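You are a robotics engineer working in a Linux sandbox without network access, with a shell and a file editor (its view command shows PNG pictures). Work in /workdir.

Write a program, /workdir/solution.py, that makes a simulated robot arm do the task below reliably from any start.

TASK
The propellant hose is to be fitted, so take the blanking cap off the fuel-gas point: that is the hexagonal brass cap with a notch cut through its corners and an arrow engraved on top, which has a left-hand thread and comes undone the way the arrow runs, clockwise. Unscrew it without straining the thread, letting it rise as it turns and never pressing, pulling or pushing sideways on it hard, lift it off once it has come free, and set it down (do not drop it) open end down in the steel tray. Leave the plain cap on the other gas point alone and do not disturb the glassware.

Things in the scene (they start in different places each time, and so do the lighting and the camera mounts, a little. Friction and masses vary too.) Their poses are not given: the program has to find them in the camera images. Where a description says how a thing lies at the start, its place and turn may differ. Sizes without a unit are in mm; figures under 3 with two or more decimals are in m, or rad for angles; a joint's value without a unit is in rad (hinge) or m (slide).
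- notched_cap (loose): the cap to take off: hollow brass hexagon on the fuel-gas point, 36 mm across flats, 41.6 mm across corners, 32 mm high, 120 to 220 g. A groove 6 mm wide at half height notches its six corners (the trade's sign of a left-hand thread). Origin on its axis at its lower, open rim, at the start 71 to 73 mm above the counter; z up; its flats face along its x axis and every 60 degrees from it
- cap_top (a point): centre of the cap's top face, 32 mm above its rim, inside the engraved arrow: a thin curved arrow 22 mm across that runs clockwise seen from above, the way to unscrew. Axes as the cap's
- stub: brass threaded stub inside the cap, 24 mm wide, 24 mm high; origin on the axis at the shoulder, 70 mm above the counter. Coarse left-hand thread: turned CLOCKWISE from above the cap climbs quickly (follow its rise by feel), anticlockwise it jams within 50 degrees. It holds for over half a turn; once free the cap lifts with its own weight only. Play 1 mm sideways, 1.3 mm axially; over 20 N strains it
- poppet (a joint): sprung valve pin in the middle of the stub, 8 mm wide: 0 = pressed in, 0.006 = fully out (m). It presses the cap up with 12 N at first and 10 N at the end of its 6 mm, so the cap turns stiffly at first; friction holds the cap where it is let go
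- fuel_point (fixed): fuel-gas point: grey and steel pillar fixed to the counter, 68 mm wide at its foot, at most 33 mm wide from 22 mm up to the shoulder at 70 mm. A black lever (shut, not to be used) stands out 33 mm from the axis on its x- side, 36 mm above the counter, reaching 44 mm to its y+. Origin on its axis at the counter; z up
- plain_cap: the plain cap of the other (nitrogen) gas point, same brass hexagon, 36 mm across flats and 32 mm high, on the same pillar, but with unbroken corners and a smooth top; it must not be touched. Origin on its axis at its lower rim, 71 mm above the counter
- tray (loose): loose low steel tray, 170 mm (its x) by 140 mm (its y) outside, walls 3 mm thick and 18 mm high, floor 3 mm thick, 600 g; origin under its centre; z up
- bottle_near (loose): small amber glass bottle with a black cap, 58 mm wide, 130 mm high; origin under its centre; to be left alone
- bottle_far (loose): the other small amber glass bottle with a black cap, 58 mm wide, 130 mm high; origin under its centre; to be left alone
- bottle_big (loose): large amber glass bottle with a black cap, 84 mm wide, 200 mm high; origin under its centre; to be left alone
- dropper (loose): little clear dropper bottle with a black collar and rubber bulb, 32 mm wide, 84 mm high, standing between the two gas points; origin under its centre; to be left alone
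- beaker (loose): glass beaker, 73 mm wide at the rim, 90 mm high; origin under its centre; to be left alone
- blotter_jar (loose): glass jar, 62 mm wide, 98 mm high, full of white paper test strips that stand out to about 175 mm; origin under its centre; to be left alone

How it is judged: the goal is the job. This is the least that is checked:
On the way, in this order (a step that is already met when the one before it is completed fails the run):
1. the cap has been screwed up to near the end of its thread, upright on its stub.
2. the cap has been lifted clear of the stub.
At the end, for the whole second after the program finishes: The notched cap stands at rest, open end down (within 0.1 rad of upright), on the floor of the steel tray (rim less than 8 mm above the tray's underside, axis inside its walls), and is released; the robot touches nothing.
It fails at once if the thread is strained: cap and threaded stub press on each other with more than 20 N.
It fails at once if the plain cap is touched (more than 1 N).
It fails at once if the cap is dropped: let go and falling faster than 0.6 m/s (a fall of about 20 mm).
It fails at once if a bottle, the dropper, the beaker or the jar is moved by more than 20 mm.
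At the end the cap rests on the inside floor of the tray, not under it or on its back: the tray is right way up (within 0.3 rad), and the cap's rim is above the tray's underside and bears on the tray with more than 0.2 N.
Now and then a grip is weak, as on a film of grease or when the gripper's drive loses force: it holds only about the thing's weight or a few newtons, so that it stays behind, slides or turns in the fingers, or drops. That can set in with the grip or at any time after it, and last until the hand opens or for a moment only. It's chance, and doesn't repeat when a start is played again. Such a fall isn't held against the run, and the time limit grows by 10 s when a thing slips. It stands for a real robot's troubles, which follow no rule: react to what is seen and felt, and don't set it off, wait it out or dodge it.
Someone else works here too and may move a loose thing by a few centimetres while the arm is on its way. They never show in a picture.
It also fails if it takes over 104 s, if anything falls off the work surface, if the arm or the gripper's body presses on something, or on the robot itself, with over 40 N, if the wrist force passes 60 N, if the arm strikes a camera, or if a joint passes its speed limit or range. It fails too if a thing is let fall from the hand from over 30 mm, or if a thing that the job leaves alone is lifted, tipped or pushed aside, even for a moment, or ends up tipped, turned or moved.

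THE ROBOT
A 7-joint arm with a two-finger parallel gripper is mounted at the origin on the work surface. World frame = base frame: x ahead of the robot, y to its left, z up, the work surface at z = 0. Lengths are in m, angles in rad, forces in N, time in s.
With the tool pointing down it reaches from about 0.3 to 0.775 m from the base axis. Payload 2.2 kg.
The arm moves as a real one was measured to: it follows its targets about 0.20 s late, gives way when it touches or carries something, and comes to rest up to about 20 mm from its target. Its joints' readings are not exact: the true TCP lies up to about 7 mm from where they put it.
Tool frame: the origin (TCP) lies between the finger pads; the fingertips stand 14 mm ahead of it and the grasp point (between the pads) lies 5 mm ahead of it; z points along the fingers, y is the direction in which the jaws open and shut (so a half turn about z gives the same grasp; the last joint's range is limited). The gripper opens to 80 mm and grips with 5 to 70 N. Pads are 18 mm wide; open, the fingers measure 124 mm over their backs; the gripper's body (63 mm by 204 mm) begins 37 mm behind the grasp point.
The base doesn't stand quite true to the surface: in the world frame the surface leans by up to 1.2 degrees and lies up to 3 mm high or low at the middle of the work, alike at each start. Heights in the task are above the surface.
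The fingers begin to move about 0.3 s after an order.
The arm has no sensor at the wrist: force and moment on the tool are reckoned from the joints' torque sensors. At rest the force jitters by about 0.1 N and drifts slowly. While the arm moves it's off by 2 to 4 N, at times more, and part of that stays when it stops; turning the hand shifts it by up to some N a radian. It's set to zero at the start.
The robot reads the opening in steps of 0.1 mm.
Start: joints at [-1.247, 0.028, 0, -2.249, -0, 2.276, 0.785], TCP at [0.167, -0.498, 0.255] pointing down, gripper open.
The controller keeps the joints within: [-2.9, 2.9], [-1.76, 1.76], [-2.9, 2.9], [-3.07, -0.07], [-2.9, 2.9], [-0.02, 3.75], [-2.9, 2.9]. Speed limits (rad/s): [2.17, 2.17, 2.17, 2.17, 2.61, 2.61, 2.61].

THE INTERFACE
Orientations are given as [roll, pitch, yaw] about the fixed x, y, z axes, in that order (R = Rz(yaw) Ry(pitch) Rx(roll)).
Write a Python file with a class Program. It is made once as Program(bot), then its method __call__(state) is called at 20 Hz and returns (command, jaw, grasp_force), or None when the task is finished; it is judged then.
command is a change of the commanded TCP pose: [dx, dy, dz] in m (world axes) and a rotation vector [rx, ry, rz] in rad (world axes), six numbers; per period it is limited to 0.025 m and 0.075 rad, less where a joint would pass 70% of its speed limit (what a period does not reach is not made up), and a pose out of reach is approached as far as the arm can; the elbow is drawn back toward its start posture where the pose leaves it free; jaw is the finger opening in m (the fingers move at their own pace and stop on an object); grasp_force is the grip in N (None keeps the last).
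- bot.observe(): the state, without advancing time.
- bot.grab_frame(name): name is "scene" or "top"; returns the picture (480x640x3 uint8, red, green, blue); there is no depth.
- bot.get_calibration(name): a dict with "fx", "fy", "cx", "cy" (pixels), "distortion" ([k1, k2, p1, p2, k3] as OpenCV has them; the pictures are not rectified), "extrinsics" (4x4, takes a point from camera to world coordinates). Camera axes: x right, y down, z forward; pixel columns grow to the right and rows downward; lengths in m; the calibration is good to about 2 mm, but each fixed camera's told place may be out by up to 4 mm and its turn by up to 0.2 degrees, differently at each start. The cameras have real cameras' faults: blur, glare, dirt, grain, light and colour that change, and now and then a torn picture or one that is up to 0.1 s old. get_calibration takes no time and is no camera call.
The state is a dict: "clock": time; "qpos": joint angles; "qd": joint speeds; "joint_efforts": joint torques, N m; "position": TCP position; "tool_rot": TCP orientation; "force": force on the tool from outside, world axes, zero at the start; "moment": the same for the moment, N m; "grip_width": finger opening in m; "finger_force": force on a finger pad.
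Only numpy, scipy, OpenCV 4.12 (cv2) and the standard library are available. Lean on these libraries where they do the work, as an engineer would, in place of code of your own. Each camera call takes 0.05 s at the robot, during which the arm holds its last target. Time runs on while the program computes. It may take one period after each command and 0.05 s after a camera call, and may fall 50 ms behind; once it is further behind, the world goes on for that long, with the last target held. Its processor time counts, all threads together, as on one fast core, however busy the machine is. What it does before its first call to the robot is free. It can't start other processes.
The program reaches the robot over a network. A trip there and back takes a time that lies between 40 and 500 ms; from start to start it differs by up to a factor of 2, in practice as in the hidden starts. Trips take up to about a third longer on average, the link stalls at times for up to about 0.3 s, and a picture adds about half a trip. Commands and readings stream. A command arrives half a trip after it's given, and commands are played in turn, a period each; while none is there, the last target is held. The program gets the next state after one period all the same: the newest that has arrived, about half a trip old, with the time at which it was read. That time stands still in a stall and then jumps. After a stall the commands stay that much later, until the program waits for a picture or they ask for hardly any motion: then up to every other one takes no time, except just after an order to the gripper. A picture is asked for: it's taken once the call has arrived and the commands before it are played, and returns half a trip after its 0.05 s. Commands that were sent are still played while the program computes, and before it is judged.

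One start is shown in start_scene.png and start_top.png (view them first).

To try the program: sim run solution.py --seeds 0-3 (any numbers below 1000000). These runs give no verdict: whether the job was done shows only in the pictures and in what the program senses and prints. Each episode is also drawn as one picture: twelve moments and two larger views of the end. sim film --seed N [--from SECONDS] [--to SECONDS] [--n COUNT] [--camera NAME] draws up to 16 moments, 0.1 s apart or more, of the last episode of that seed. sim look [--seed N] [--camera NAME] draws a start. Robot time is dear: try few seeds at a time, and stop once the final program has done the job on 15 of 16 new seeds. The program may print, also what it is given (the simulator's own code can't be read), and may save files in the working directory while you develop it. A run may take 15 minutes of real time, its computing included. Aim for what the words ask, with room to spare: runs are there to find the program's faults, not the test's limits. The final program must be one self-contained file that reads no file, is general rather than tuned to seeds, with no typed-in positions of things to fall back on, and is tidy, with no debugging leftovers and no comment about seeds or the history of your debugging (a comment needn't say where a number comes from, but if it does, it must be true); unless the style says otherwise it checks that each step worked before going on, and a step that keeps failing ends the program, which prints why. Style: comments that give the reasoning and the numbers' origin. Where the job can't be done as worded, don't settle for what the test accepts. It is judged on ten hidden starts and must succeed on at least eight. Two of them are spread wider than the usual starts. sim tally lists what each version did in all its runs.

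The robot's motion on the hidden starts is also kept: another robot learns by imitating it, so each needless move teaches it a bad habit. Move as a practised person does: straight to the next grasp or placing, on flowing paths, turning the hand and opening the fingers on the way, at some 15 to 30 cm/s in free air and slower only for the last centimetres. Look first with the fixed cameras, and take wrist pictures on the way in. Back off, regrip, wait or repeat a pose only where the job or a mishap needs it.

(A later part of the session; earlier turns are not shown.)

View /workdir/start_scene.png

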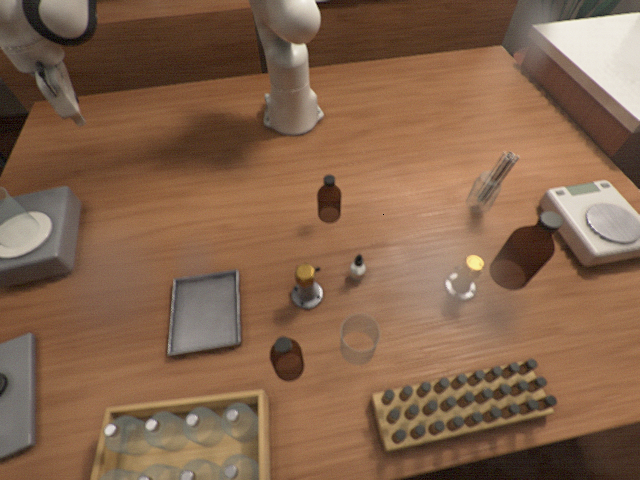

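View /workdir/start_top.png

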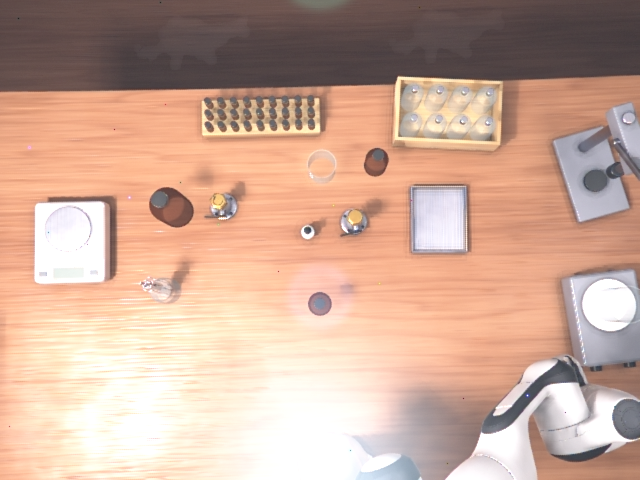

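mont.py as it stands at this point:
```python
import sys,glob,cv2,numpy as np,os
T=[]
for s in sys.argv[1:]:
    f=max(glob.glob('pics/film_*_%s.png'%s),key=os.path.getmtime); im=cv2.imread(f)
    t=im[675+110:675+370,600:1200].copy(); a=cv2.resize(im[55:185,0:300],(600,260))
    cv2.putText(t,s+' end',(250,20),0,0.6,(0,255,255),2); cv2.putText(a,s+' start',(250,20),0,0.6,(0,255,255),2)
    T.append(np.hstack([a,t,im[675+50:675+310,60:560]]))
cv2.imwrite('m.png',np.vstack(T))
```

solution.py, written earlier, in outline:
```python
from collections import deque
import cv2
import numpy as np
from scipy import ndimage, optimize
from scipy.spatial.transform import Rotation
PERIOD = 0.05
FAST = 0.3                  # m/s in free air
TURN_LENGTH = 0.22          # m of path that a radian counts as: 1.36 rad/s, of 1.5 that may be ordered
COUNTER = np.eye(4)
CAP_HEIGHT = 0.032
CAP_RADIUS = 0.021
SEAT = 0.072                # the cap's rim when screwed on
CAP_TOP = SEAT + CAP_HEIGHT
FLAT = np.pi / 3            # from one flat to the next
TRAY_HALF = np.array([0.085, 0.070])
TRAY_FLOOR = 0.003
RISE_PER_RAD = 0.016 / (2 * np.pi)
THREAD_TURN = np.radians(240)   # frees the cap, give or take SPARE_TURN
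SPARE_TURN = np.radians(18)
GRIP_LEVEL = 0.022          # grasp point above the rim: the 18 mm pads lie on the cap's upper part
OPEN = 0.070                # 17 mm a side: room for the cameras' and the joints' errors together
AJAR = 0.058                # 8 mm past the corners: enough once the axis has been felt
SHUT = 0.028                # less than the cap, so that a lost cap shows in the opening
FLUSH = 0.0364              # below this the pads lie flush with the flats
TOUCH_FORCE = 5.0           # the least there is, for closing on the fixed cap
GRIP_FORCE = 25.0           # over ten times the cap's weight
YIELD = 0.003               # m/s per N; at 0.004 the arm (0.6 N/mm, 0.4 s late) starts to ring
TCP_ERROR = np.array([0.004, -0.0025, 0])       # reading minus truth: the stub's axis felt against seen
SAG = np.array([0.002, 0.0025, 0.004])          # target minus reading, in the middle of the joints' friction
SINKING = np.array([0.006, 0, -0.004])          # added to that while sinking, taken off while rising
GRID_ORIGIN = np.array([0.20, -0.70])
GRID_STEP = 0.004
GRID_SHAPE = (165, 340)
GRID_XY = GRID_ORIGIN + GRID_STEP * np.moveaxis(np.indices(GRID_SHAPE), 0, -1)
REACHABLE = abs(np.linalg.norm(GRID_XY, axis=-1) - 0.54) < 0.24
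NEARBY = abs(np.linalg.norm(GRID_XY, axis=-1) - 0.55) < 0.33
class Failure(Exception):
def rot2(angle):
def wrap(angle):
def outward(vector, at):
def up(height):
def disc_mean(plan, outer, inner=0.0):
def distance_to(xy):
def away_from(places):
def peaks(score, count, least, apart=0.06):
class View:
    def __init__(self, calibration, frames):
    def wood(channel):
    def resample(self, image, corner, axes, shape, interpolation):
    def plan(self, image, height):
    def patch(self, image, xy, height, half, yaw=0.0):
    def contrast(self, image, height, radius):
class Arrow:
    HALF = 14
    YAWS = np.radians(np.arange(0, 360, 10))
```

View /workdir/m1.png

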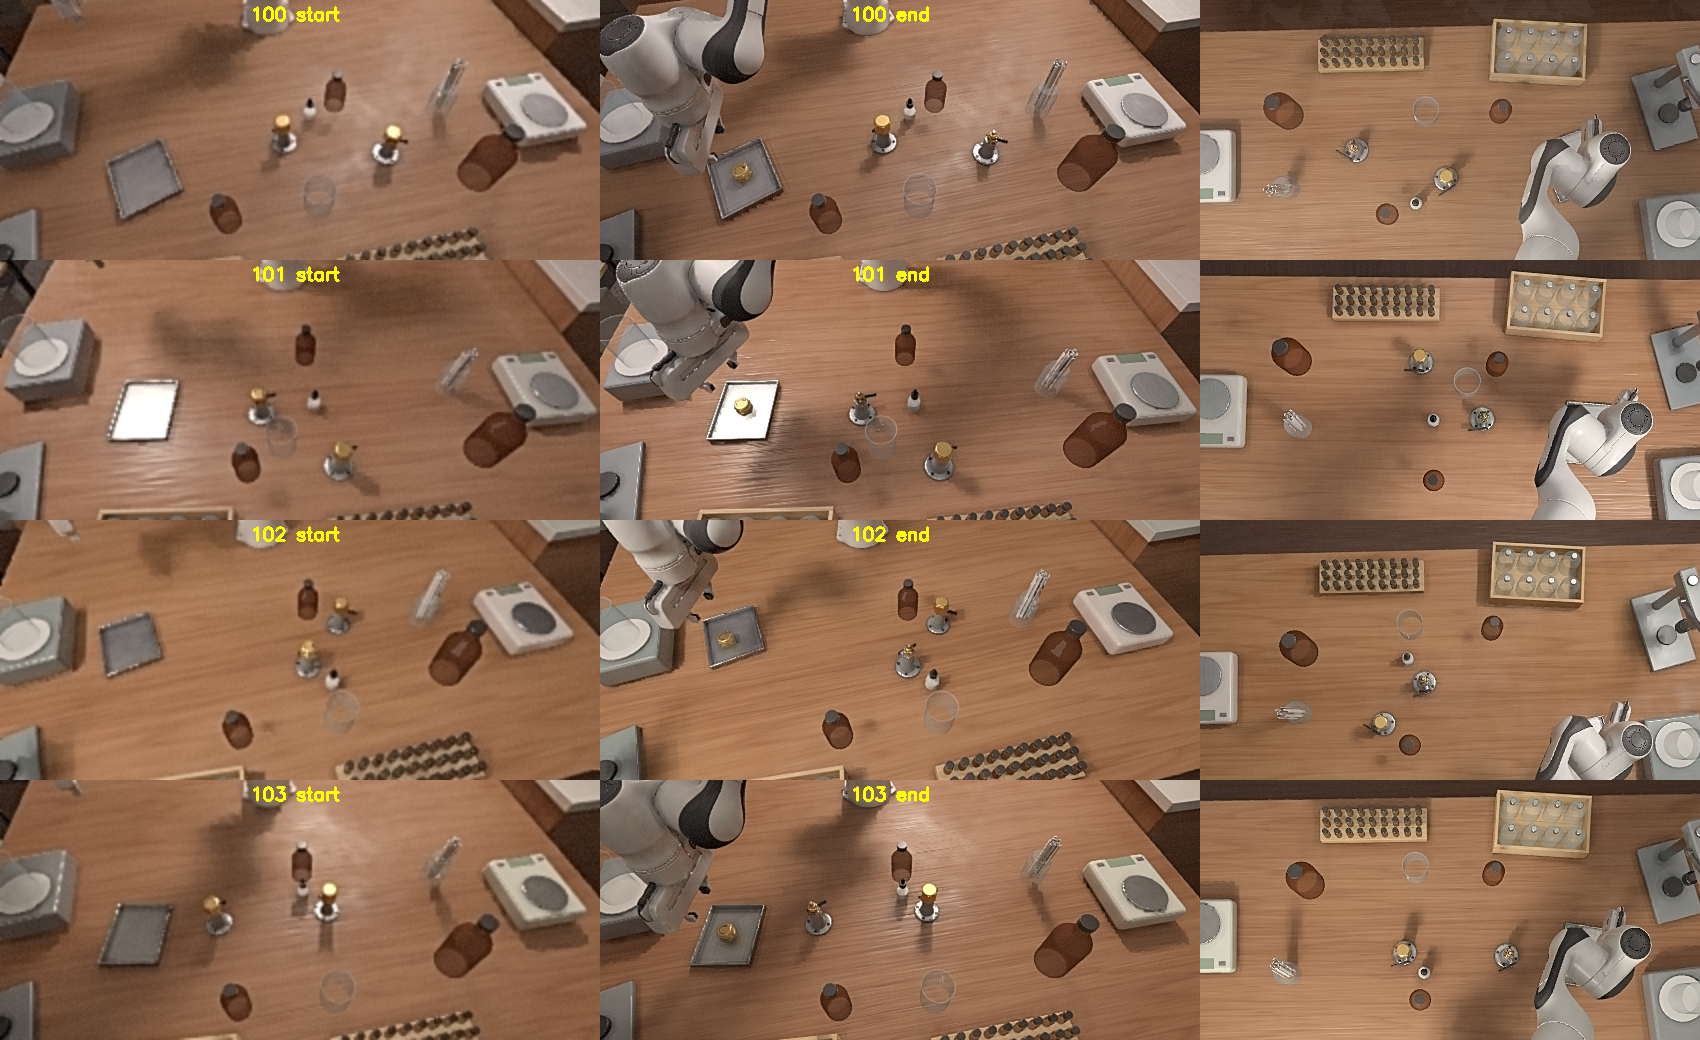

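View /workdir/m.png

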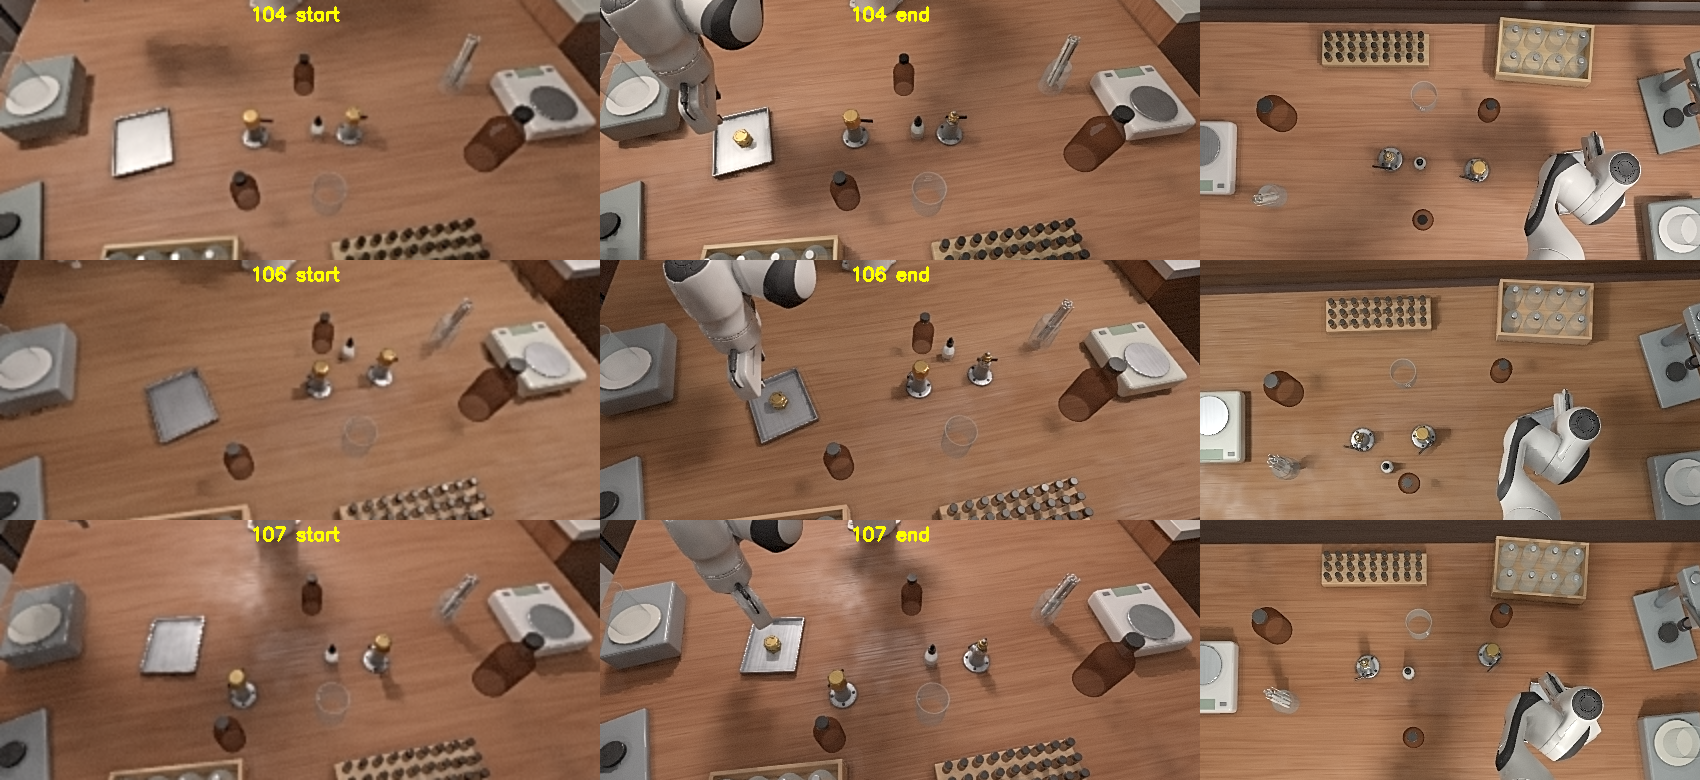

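```bash
cd /workdir && python - <<'E'
import pickle,glob,cv2,numpy as np
from solution import *
cal=pickle.load(open(sorted(glob.glob('data/r_*.pkl'))[-1],'rb'))['cal']['scene']
for s in range(100,108):
    im=cv2.resize(cv2.imread('pics/film_69_%d.png'%s)[675:,600:],(640,480))[...,::-1]
    v=View(cal,[im]); t=find_tray(v,REACHABLE,np.zeros(GRID_SHAPE,bool))
    print(s,None if t is None else v.contrast(-v.grey,0.035,0.018)[distance_to(t[0])<0.04].max().round(2))
E
md5sum solution.py; sim run solution.py --seeds 108-115 2>&1 | grep -v drawn
```

```text
100 0.87
101 0.97
102 0.63
103 0.7
104 0.84
105 0.72
106 0.79
107 0.83
67650c5a902c901ce97a28a576a3a652  solution.py
seed 108: ran (25.02 s, 0.75 s of it while the program computed)
  peaks (forces smoothed over 0.04 s; joint_speed as a share of its limit): {'wrist_N': 8.55, 'joint_speed': 0.4}; upsets: ['tray was moved 27 mm at 3.3 s']
  printed:
    Done: the cap stands in the tray.
seed 109: ran (42.01 s, 0.78 s of it while the program computed)
  peaks (forces smoothed over 0.04 s; joint_speed as a share of its limit): {'wrist_N': 6.02, 'joint_speed': 0.45}
  printed:
    Done: the cap stands in the tray.
seed 110: ran (23.74 s, 0.55 s of it while the program computed)
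  peaks (forces smoothed over 0.04 s; joint_speed as a share of its limit): {'wrist_N': 7.97, 'joint_speed': 0.37}
  printed:
    Done: the cap stands in the tray.
seed 111: ran (24.77 s, 0.72 s of it while the program computed)
  peaks (forces smoothed over 0.04 s; joint_speed as a share of its limit): {'wrist_N': 9.74, 'joint_speed': 0.4}
  printed:
    Done: the cap stands in the tray.
seed 112: ran (24.22 s, 0.7 s of it while the program computed)
  peaks (forces smoothed over 0.04 s; joint_speed as a share of its limit): {'wrist_N': 7.39, 'joint_speed': 0.36}
  printed:
    Done: the cap stands in the tray.
seed 113: ran (28.26 s, 0.72 s of it while the program computed)
  peaks (forces smoothed over 0.04 s; joint_speed as a share of its limit): {'wrist_N': 11.41, 'joint_speed': 0.39}
  printed:
    Done: the cap stands in the tray.
seed 114: ran (23.36 s, 0.57 s of it while the program computed)
  peaks (forces smoothed over 0.04 s; joint_speed as a share of its limit): {'wrist_N': 6.58, 'joint_speed': 0.38}
  printed:
    Done: the cap stands in the tray.
seed 115: ran (31.74 s, 0.51 s of it while the program computed)
  peaks (forces smoothed over 0.04 s; joint_speed as a share of its limit): {'wrist_N': 6.84, 'joint_speed': 0.51}
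  printed:
    Done: the cap stands in the tray.
8 run
```

```bash
cd /workdir && python mont.py 108 109 110 111; cp m.png m1.png; python mont.py 112 113 114 115; sim run solution.py --seeds 116-123 2>&1 | grep -v drawn
```

View /workdir/m1.png

View /workdir/m.png

```text
seed 116: ran (38.95 s, 0.52 s of it while the program computed)
  peaks (forces smoothed over 0.04 s; joint_speed as a share of its limit): {'wrist_N': 11.25, 'joint_speed': 0.5}
  printed:
    The grip is slipping; taking a new one.
    Done: the cap stands in the tray.
seed 117: ran (23.15 s, 0.63 s of it while the program computed)
  peaks (forces smoothed over 0.04 s; joint_speed as a share of its limit): {'wrist_N': 8.22, 'joint_speed': 0.36}; upsets: ['tray was moved 29 mm at 3.8 s']
  printed:
    Done: the cap stands in the tray.
seed 118: ran (22.67 s, 0.57 s of it while the program computed)
  peaks (forces smoothed over 0.04 s; joint_speed as a share of its limit): {'wrist_N': 10.31, 'joint_speed': 0.39}; upsets: ['tray was moved 15 mm at 5.4 s']
  printed:
    Done: the cap stands in the tray.
seed 119: ran (23.48 s, 0.67 s of it while the program computed)
  peaks (forces smoothed over 0.04 s; joint_speed as a share of its limit): {'wrist_N': 8.0, 'joint_speed': 0.34}; upsets: ['tray was moved 27 mm at 17.6 s']
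  printed:
    Done: the cap stands in the tray.
seed 120: ran (44.4 s, 0.56 s of it while the program computed)
  peaks (forces smoothed over 0.04 s; joint_speed as a share of its limit): {'wrist_N': 10.81, 'joint_speed': 0.44}
  printed:
    Done: the cap stands in the tray.
seed 121: ran (26.31 s, 0.53 s of it while the program computed)
  peaks (forces smoothed over 0.04 s; joint_speed as a share of its limit): {'wrist_N': 12.19, 'joint_speed': 0.36}; upsets: ['tray was moved 15 mm at 20.4 s']
  printed:
    Done: the cap stands in the tray.
seed 122: ran (24.36 s, 0.6 s of it while the program computed)
  peaks (forces smoothed over 0.04 s; joint_speed as a share of its limit): {'wrist_N': 6.98, 'joint_speed': 0.35}; upsets: ['tray was moved 25 mm at 18.1 s']
  printed:
    Done: the cap stands in the tray.
seed 123: ran (23.44 s, 0.58 s of it while the program computed)
  peaks (forces smoothed over 0.04 s; joint_speed as a share of its limit): {'wrist_N': 9.18, 'joint_speed': 0.37}; upsets: ['tray was moved 18 mm at 3.1 s']
  printed:
    Done: the cap stands in the tray.
8 run
```

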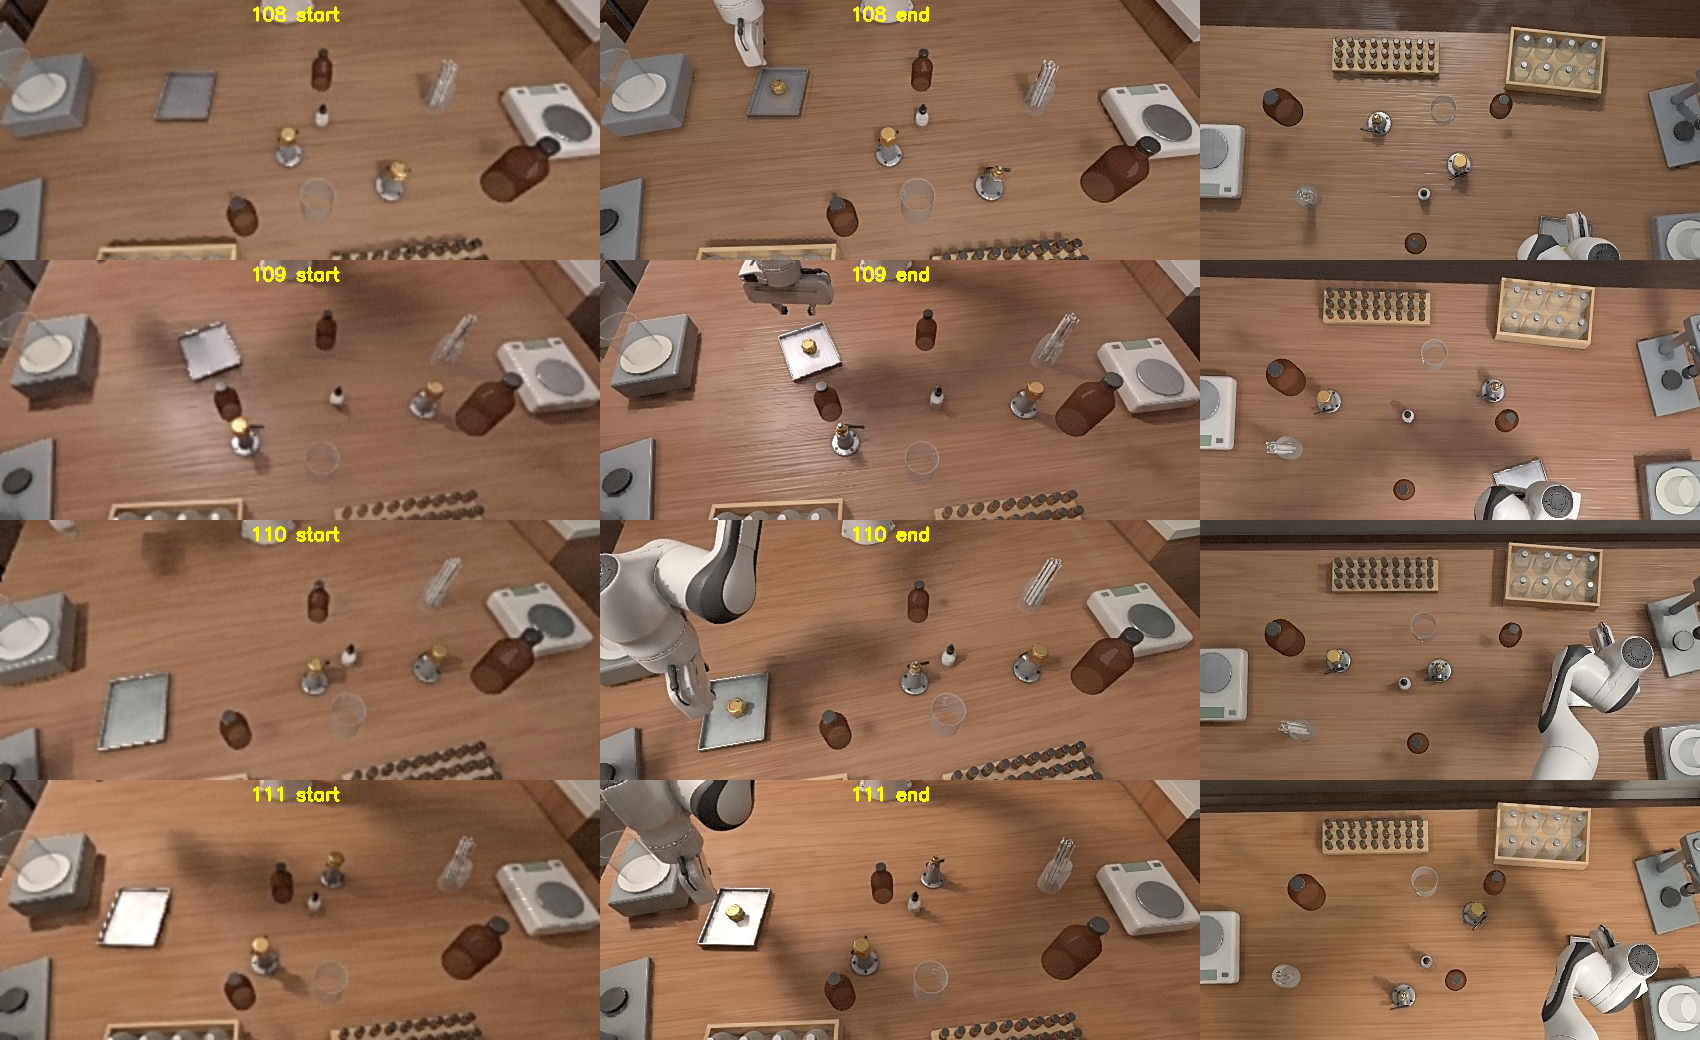

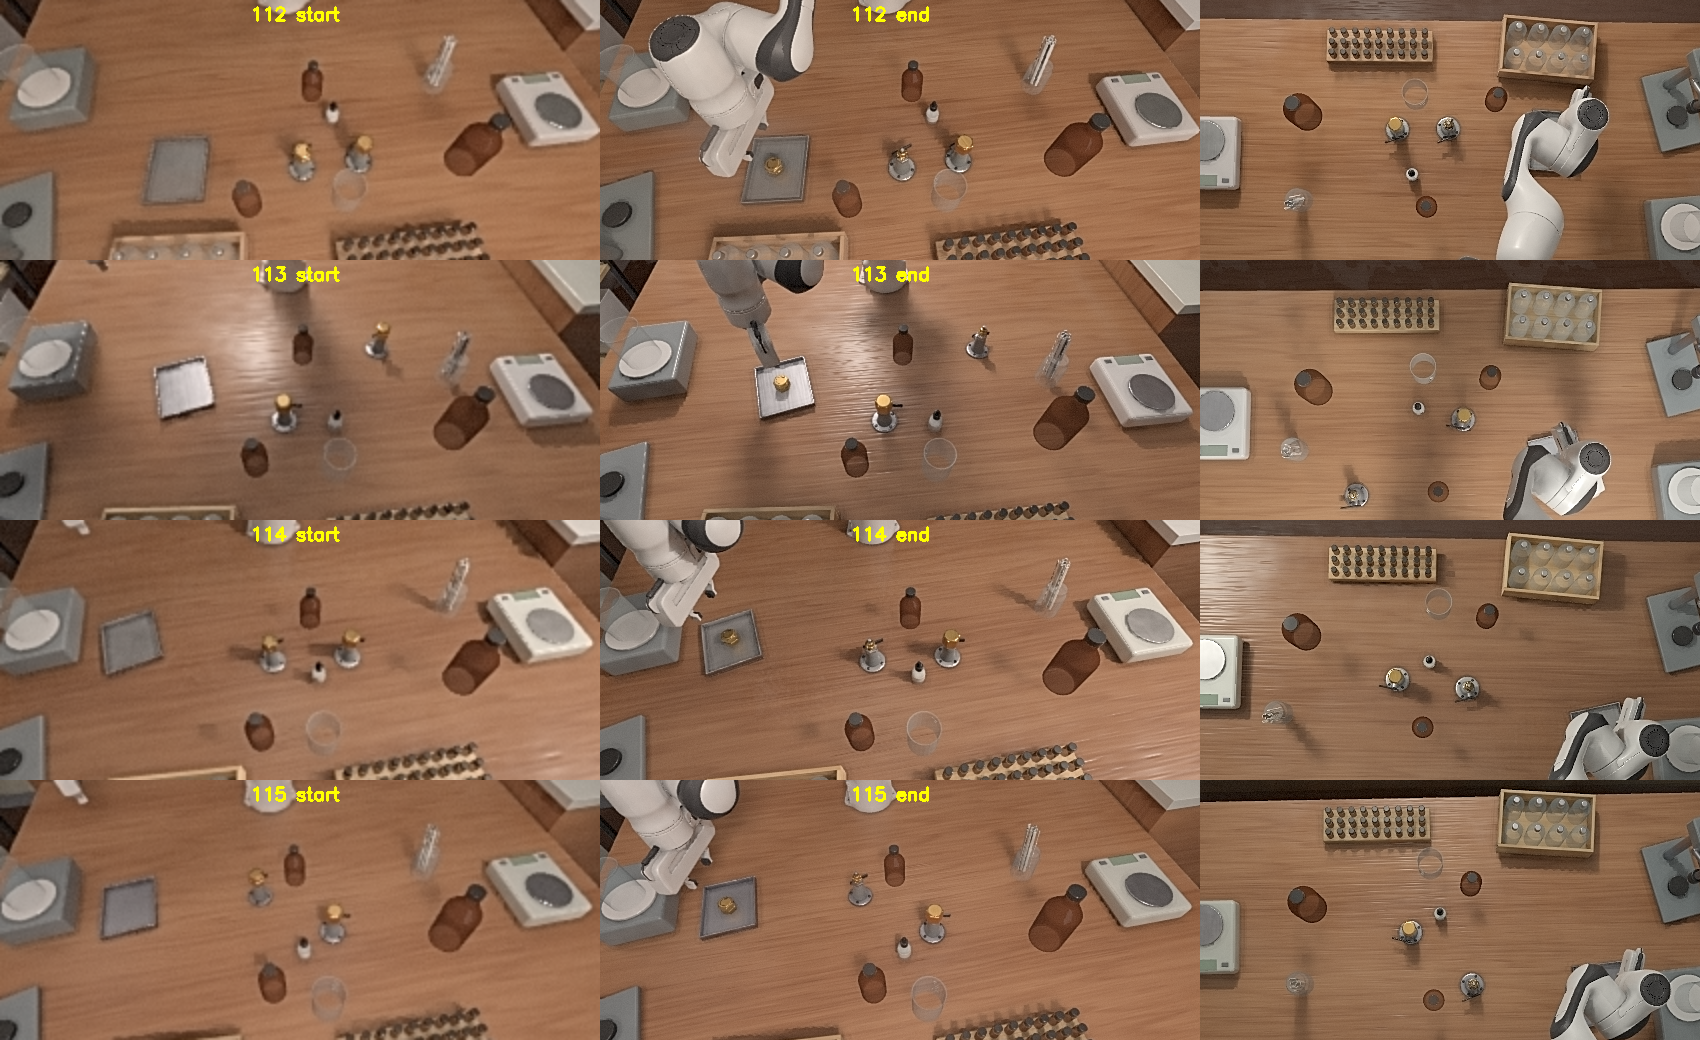

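```bash
cd /workdir && python mont.py 116 117 118 119; cp m.png m1.png; python mont.py 120 121 122 123; cp $(ls -t pics/film_*_116.png | head -1) p.png; sim tally | tail -25; md5sum solution.py; awk 'length>120' solution.py | wc -l; grep -n -i "seed\|open(\|debug" solution.py
```

View /workdir/m1.png

View /workdir/m.png

View /workdir/p.png

```text
versions 1-6: 25 runs
version 7, dev2.py: 5 runs, on seeds 20-24; peak wrist force 11 N, highest fall 0 mm, largest shift of a thing to be left alone 0 mm
version 8, dev.py: 1 runs, on seeds 15; peak wrist force 6 N, highest fall 0 mm, largest shift of a thing to be left alone 0 mm
version 9, dev.py: 8 runs, on seeds 15,30-36; peak wrist force 17 N, highest fall 0 mm, largest shift of a thing to be left alone 0 mm
version 10, dev.py: 4 runs, on seeds 32,35-37; peak wrist force 11 N, highest fall 0 mm, largest shift of a thing to be left alone 0 mm
version 11, dev.py: 8 runs, on seeds 35,38-44; peak wrist force 16 N, highest fall 0 mm, largest shift of a thing to be left alone 0 mm
version 12, dev_inj.py: 1 runs, on seeds 40; peak wrist force 6 N, highest fall 1 mm, largest shift of a thing to be left alone 0 mm
version 13, dev_inj.py: 2 runs, on seeds 36,44; peak wrist force 8 N, highest fall 95 mm, largest shift of a thing to be left alone 0 mm
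version 14, dev_inj.py: 1 runs, on seeds 39; peak wrist force 7 N, highest fall 15 mm, largest shift of a thing to be left alone 0 mm
version 15, dev_inj.py: 2 runs, on seeds 36,38; peak wrist force 11 N, highest fall 0 mm, largest shift of a thing to be left alone 0 mm
version 16, dev.py: 5 runs, on seeds 50-53,105; peak wrist force 8 N, highest fall 0 mm, largest shift of a thing to be left alone 0 mm
version 17, solution.py: 8 runs, on seeds 100-107; peak wrist force 11 N, highest fall 0 mm, largest shift of a thing to be left alone 0 mm
version 18, solution.py as it stands: 16 runs, on seeds 108-123; peak wrist force 12 N, highest fall 0 mm, largest shift of a thing to be left alone 0 mm
67650c5a902c901ce97a28a576a3a652  solution.py
0
```

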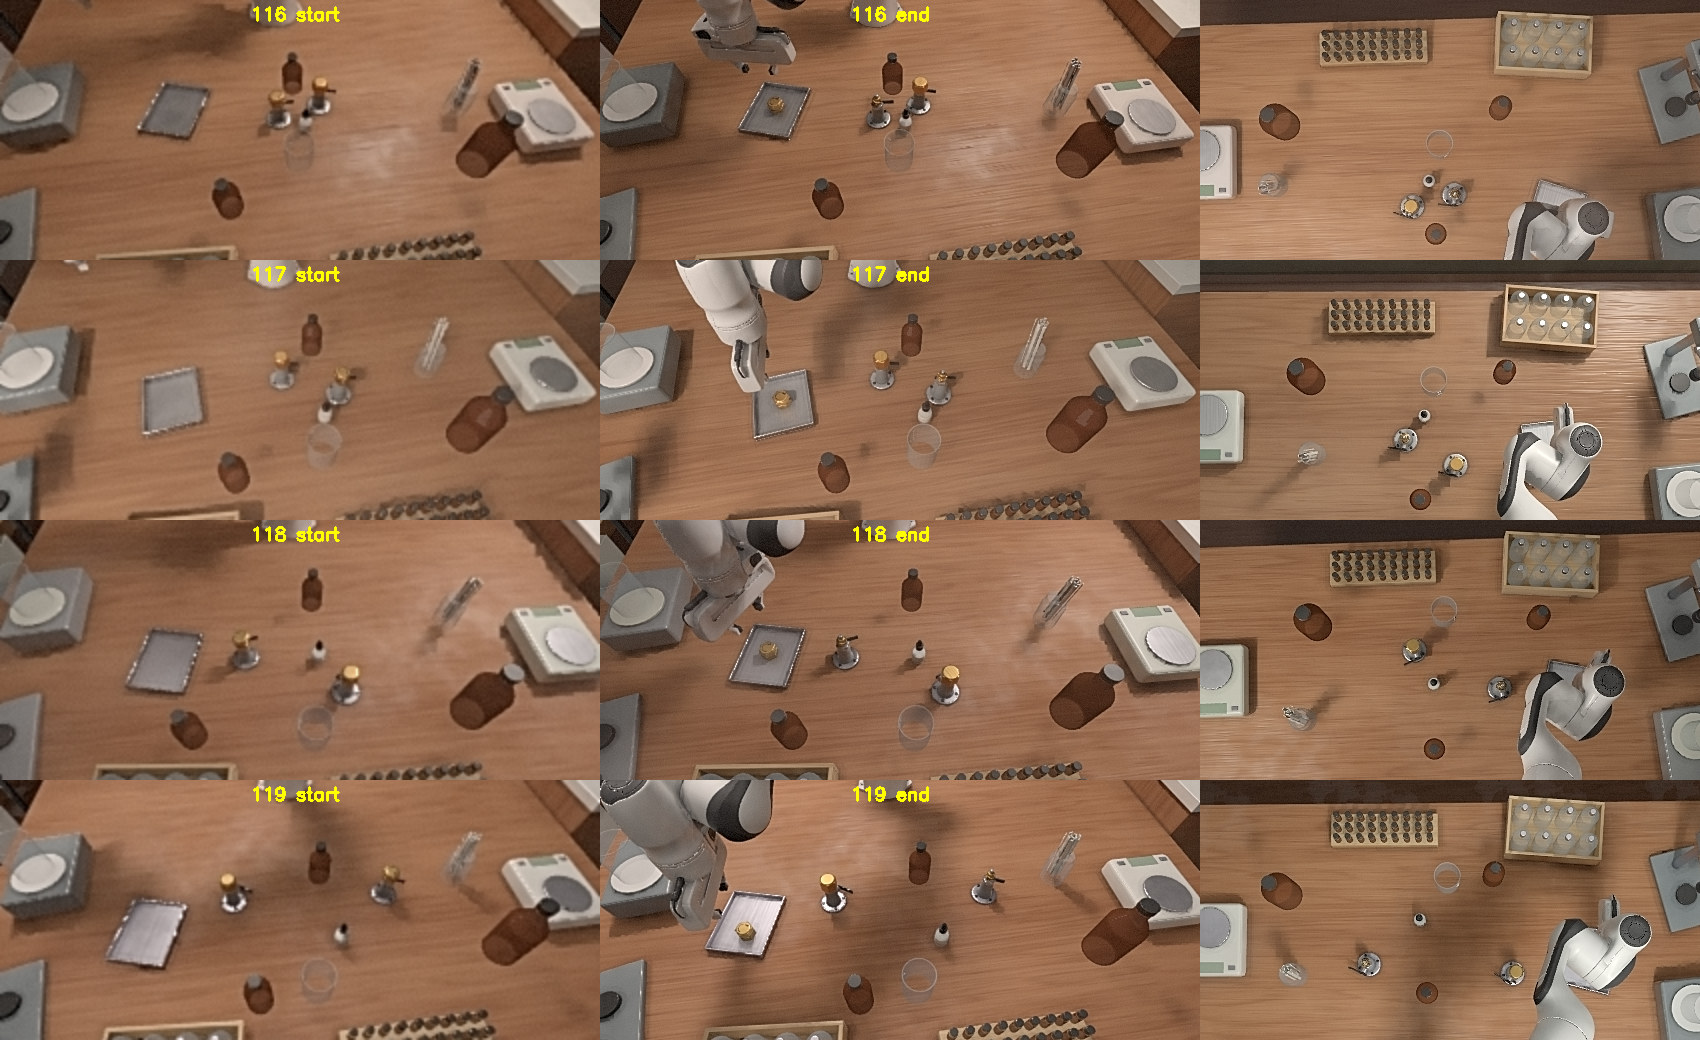

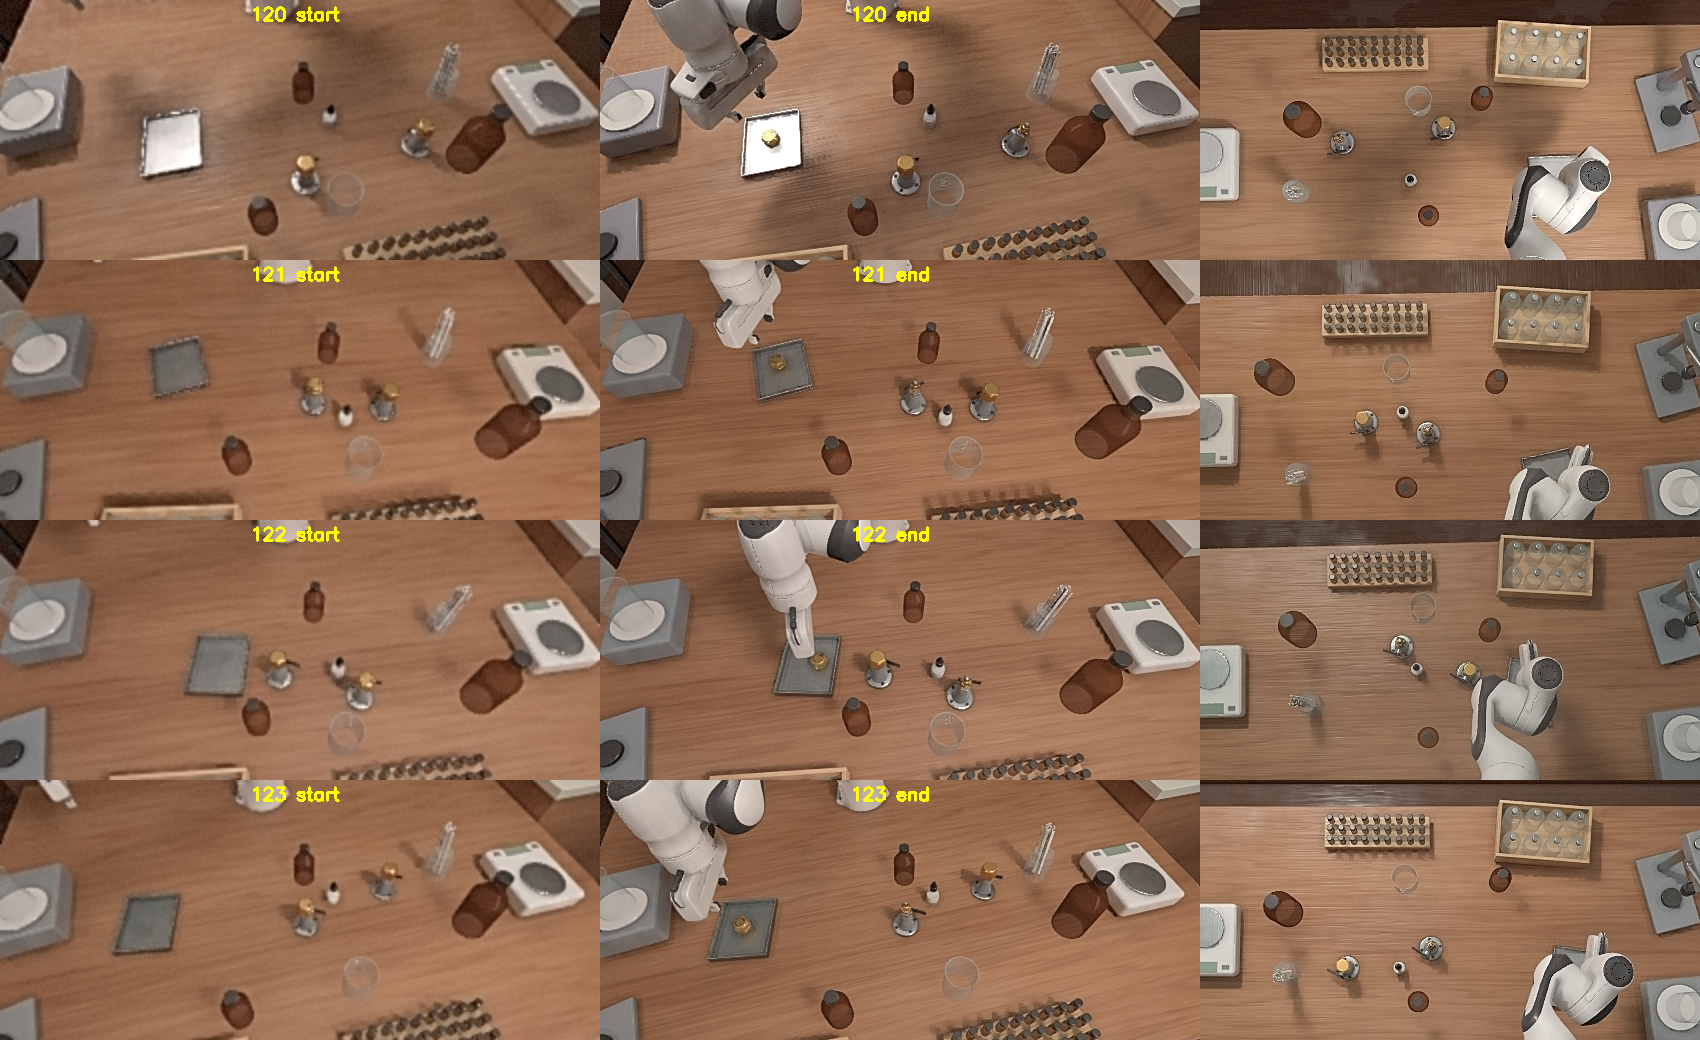

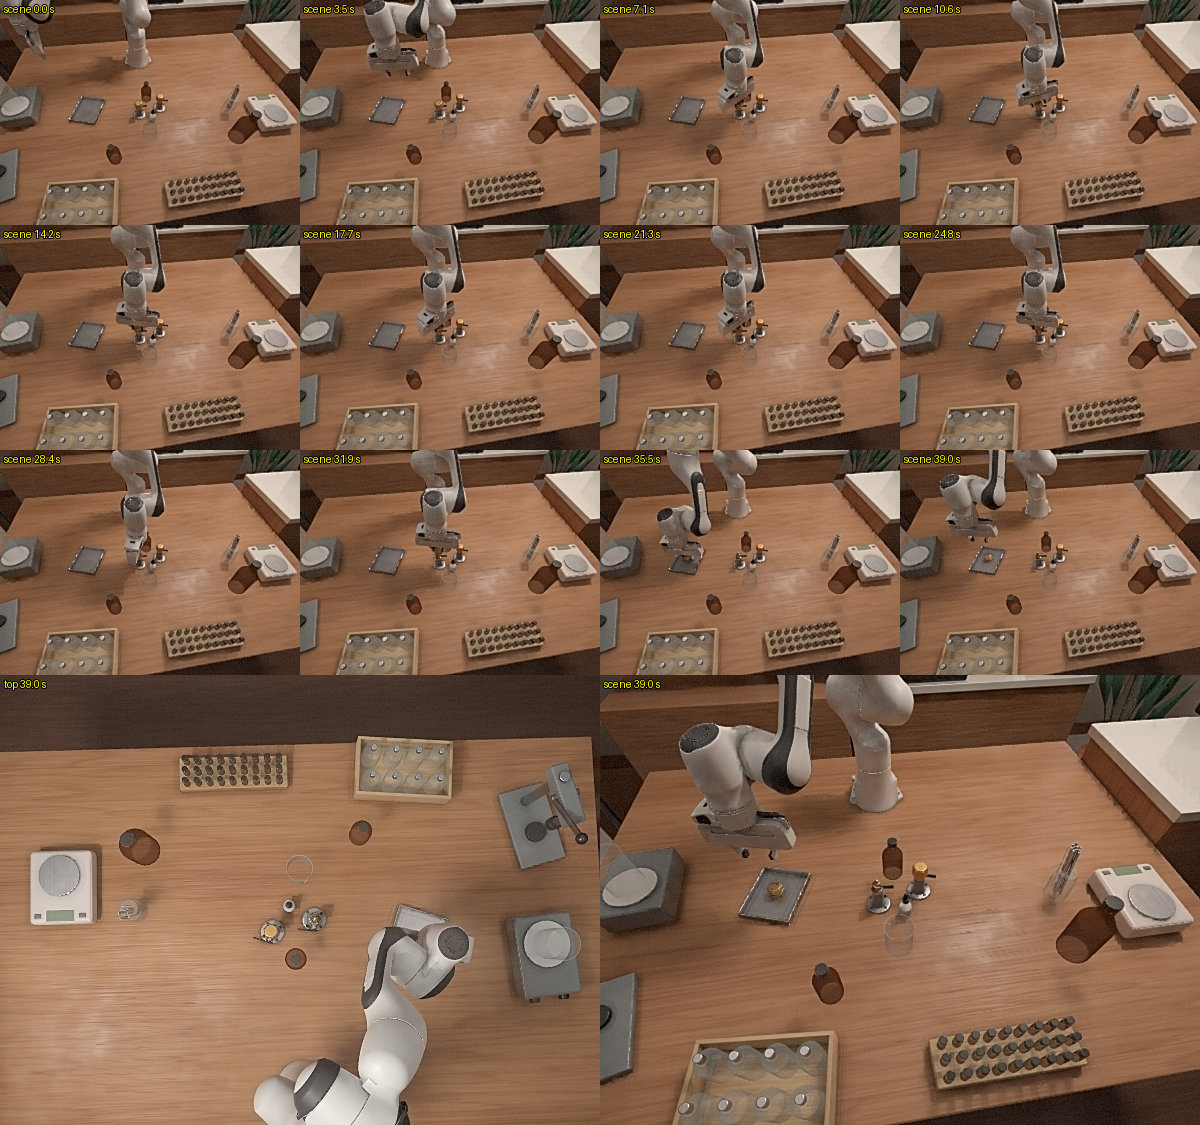

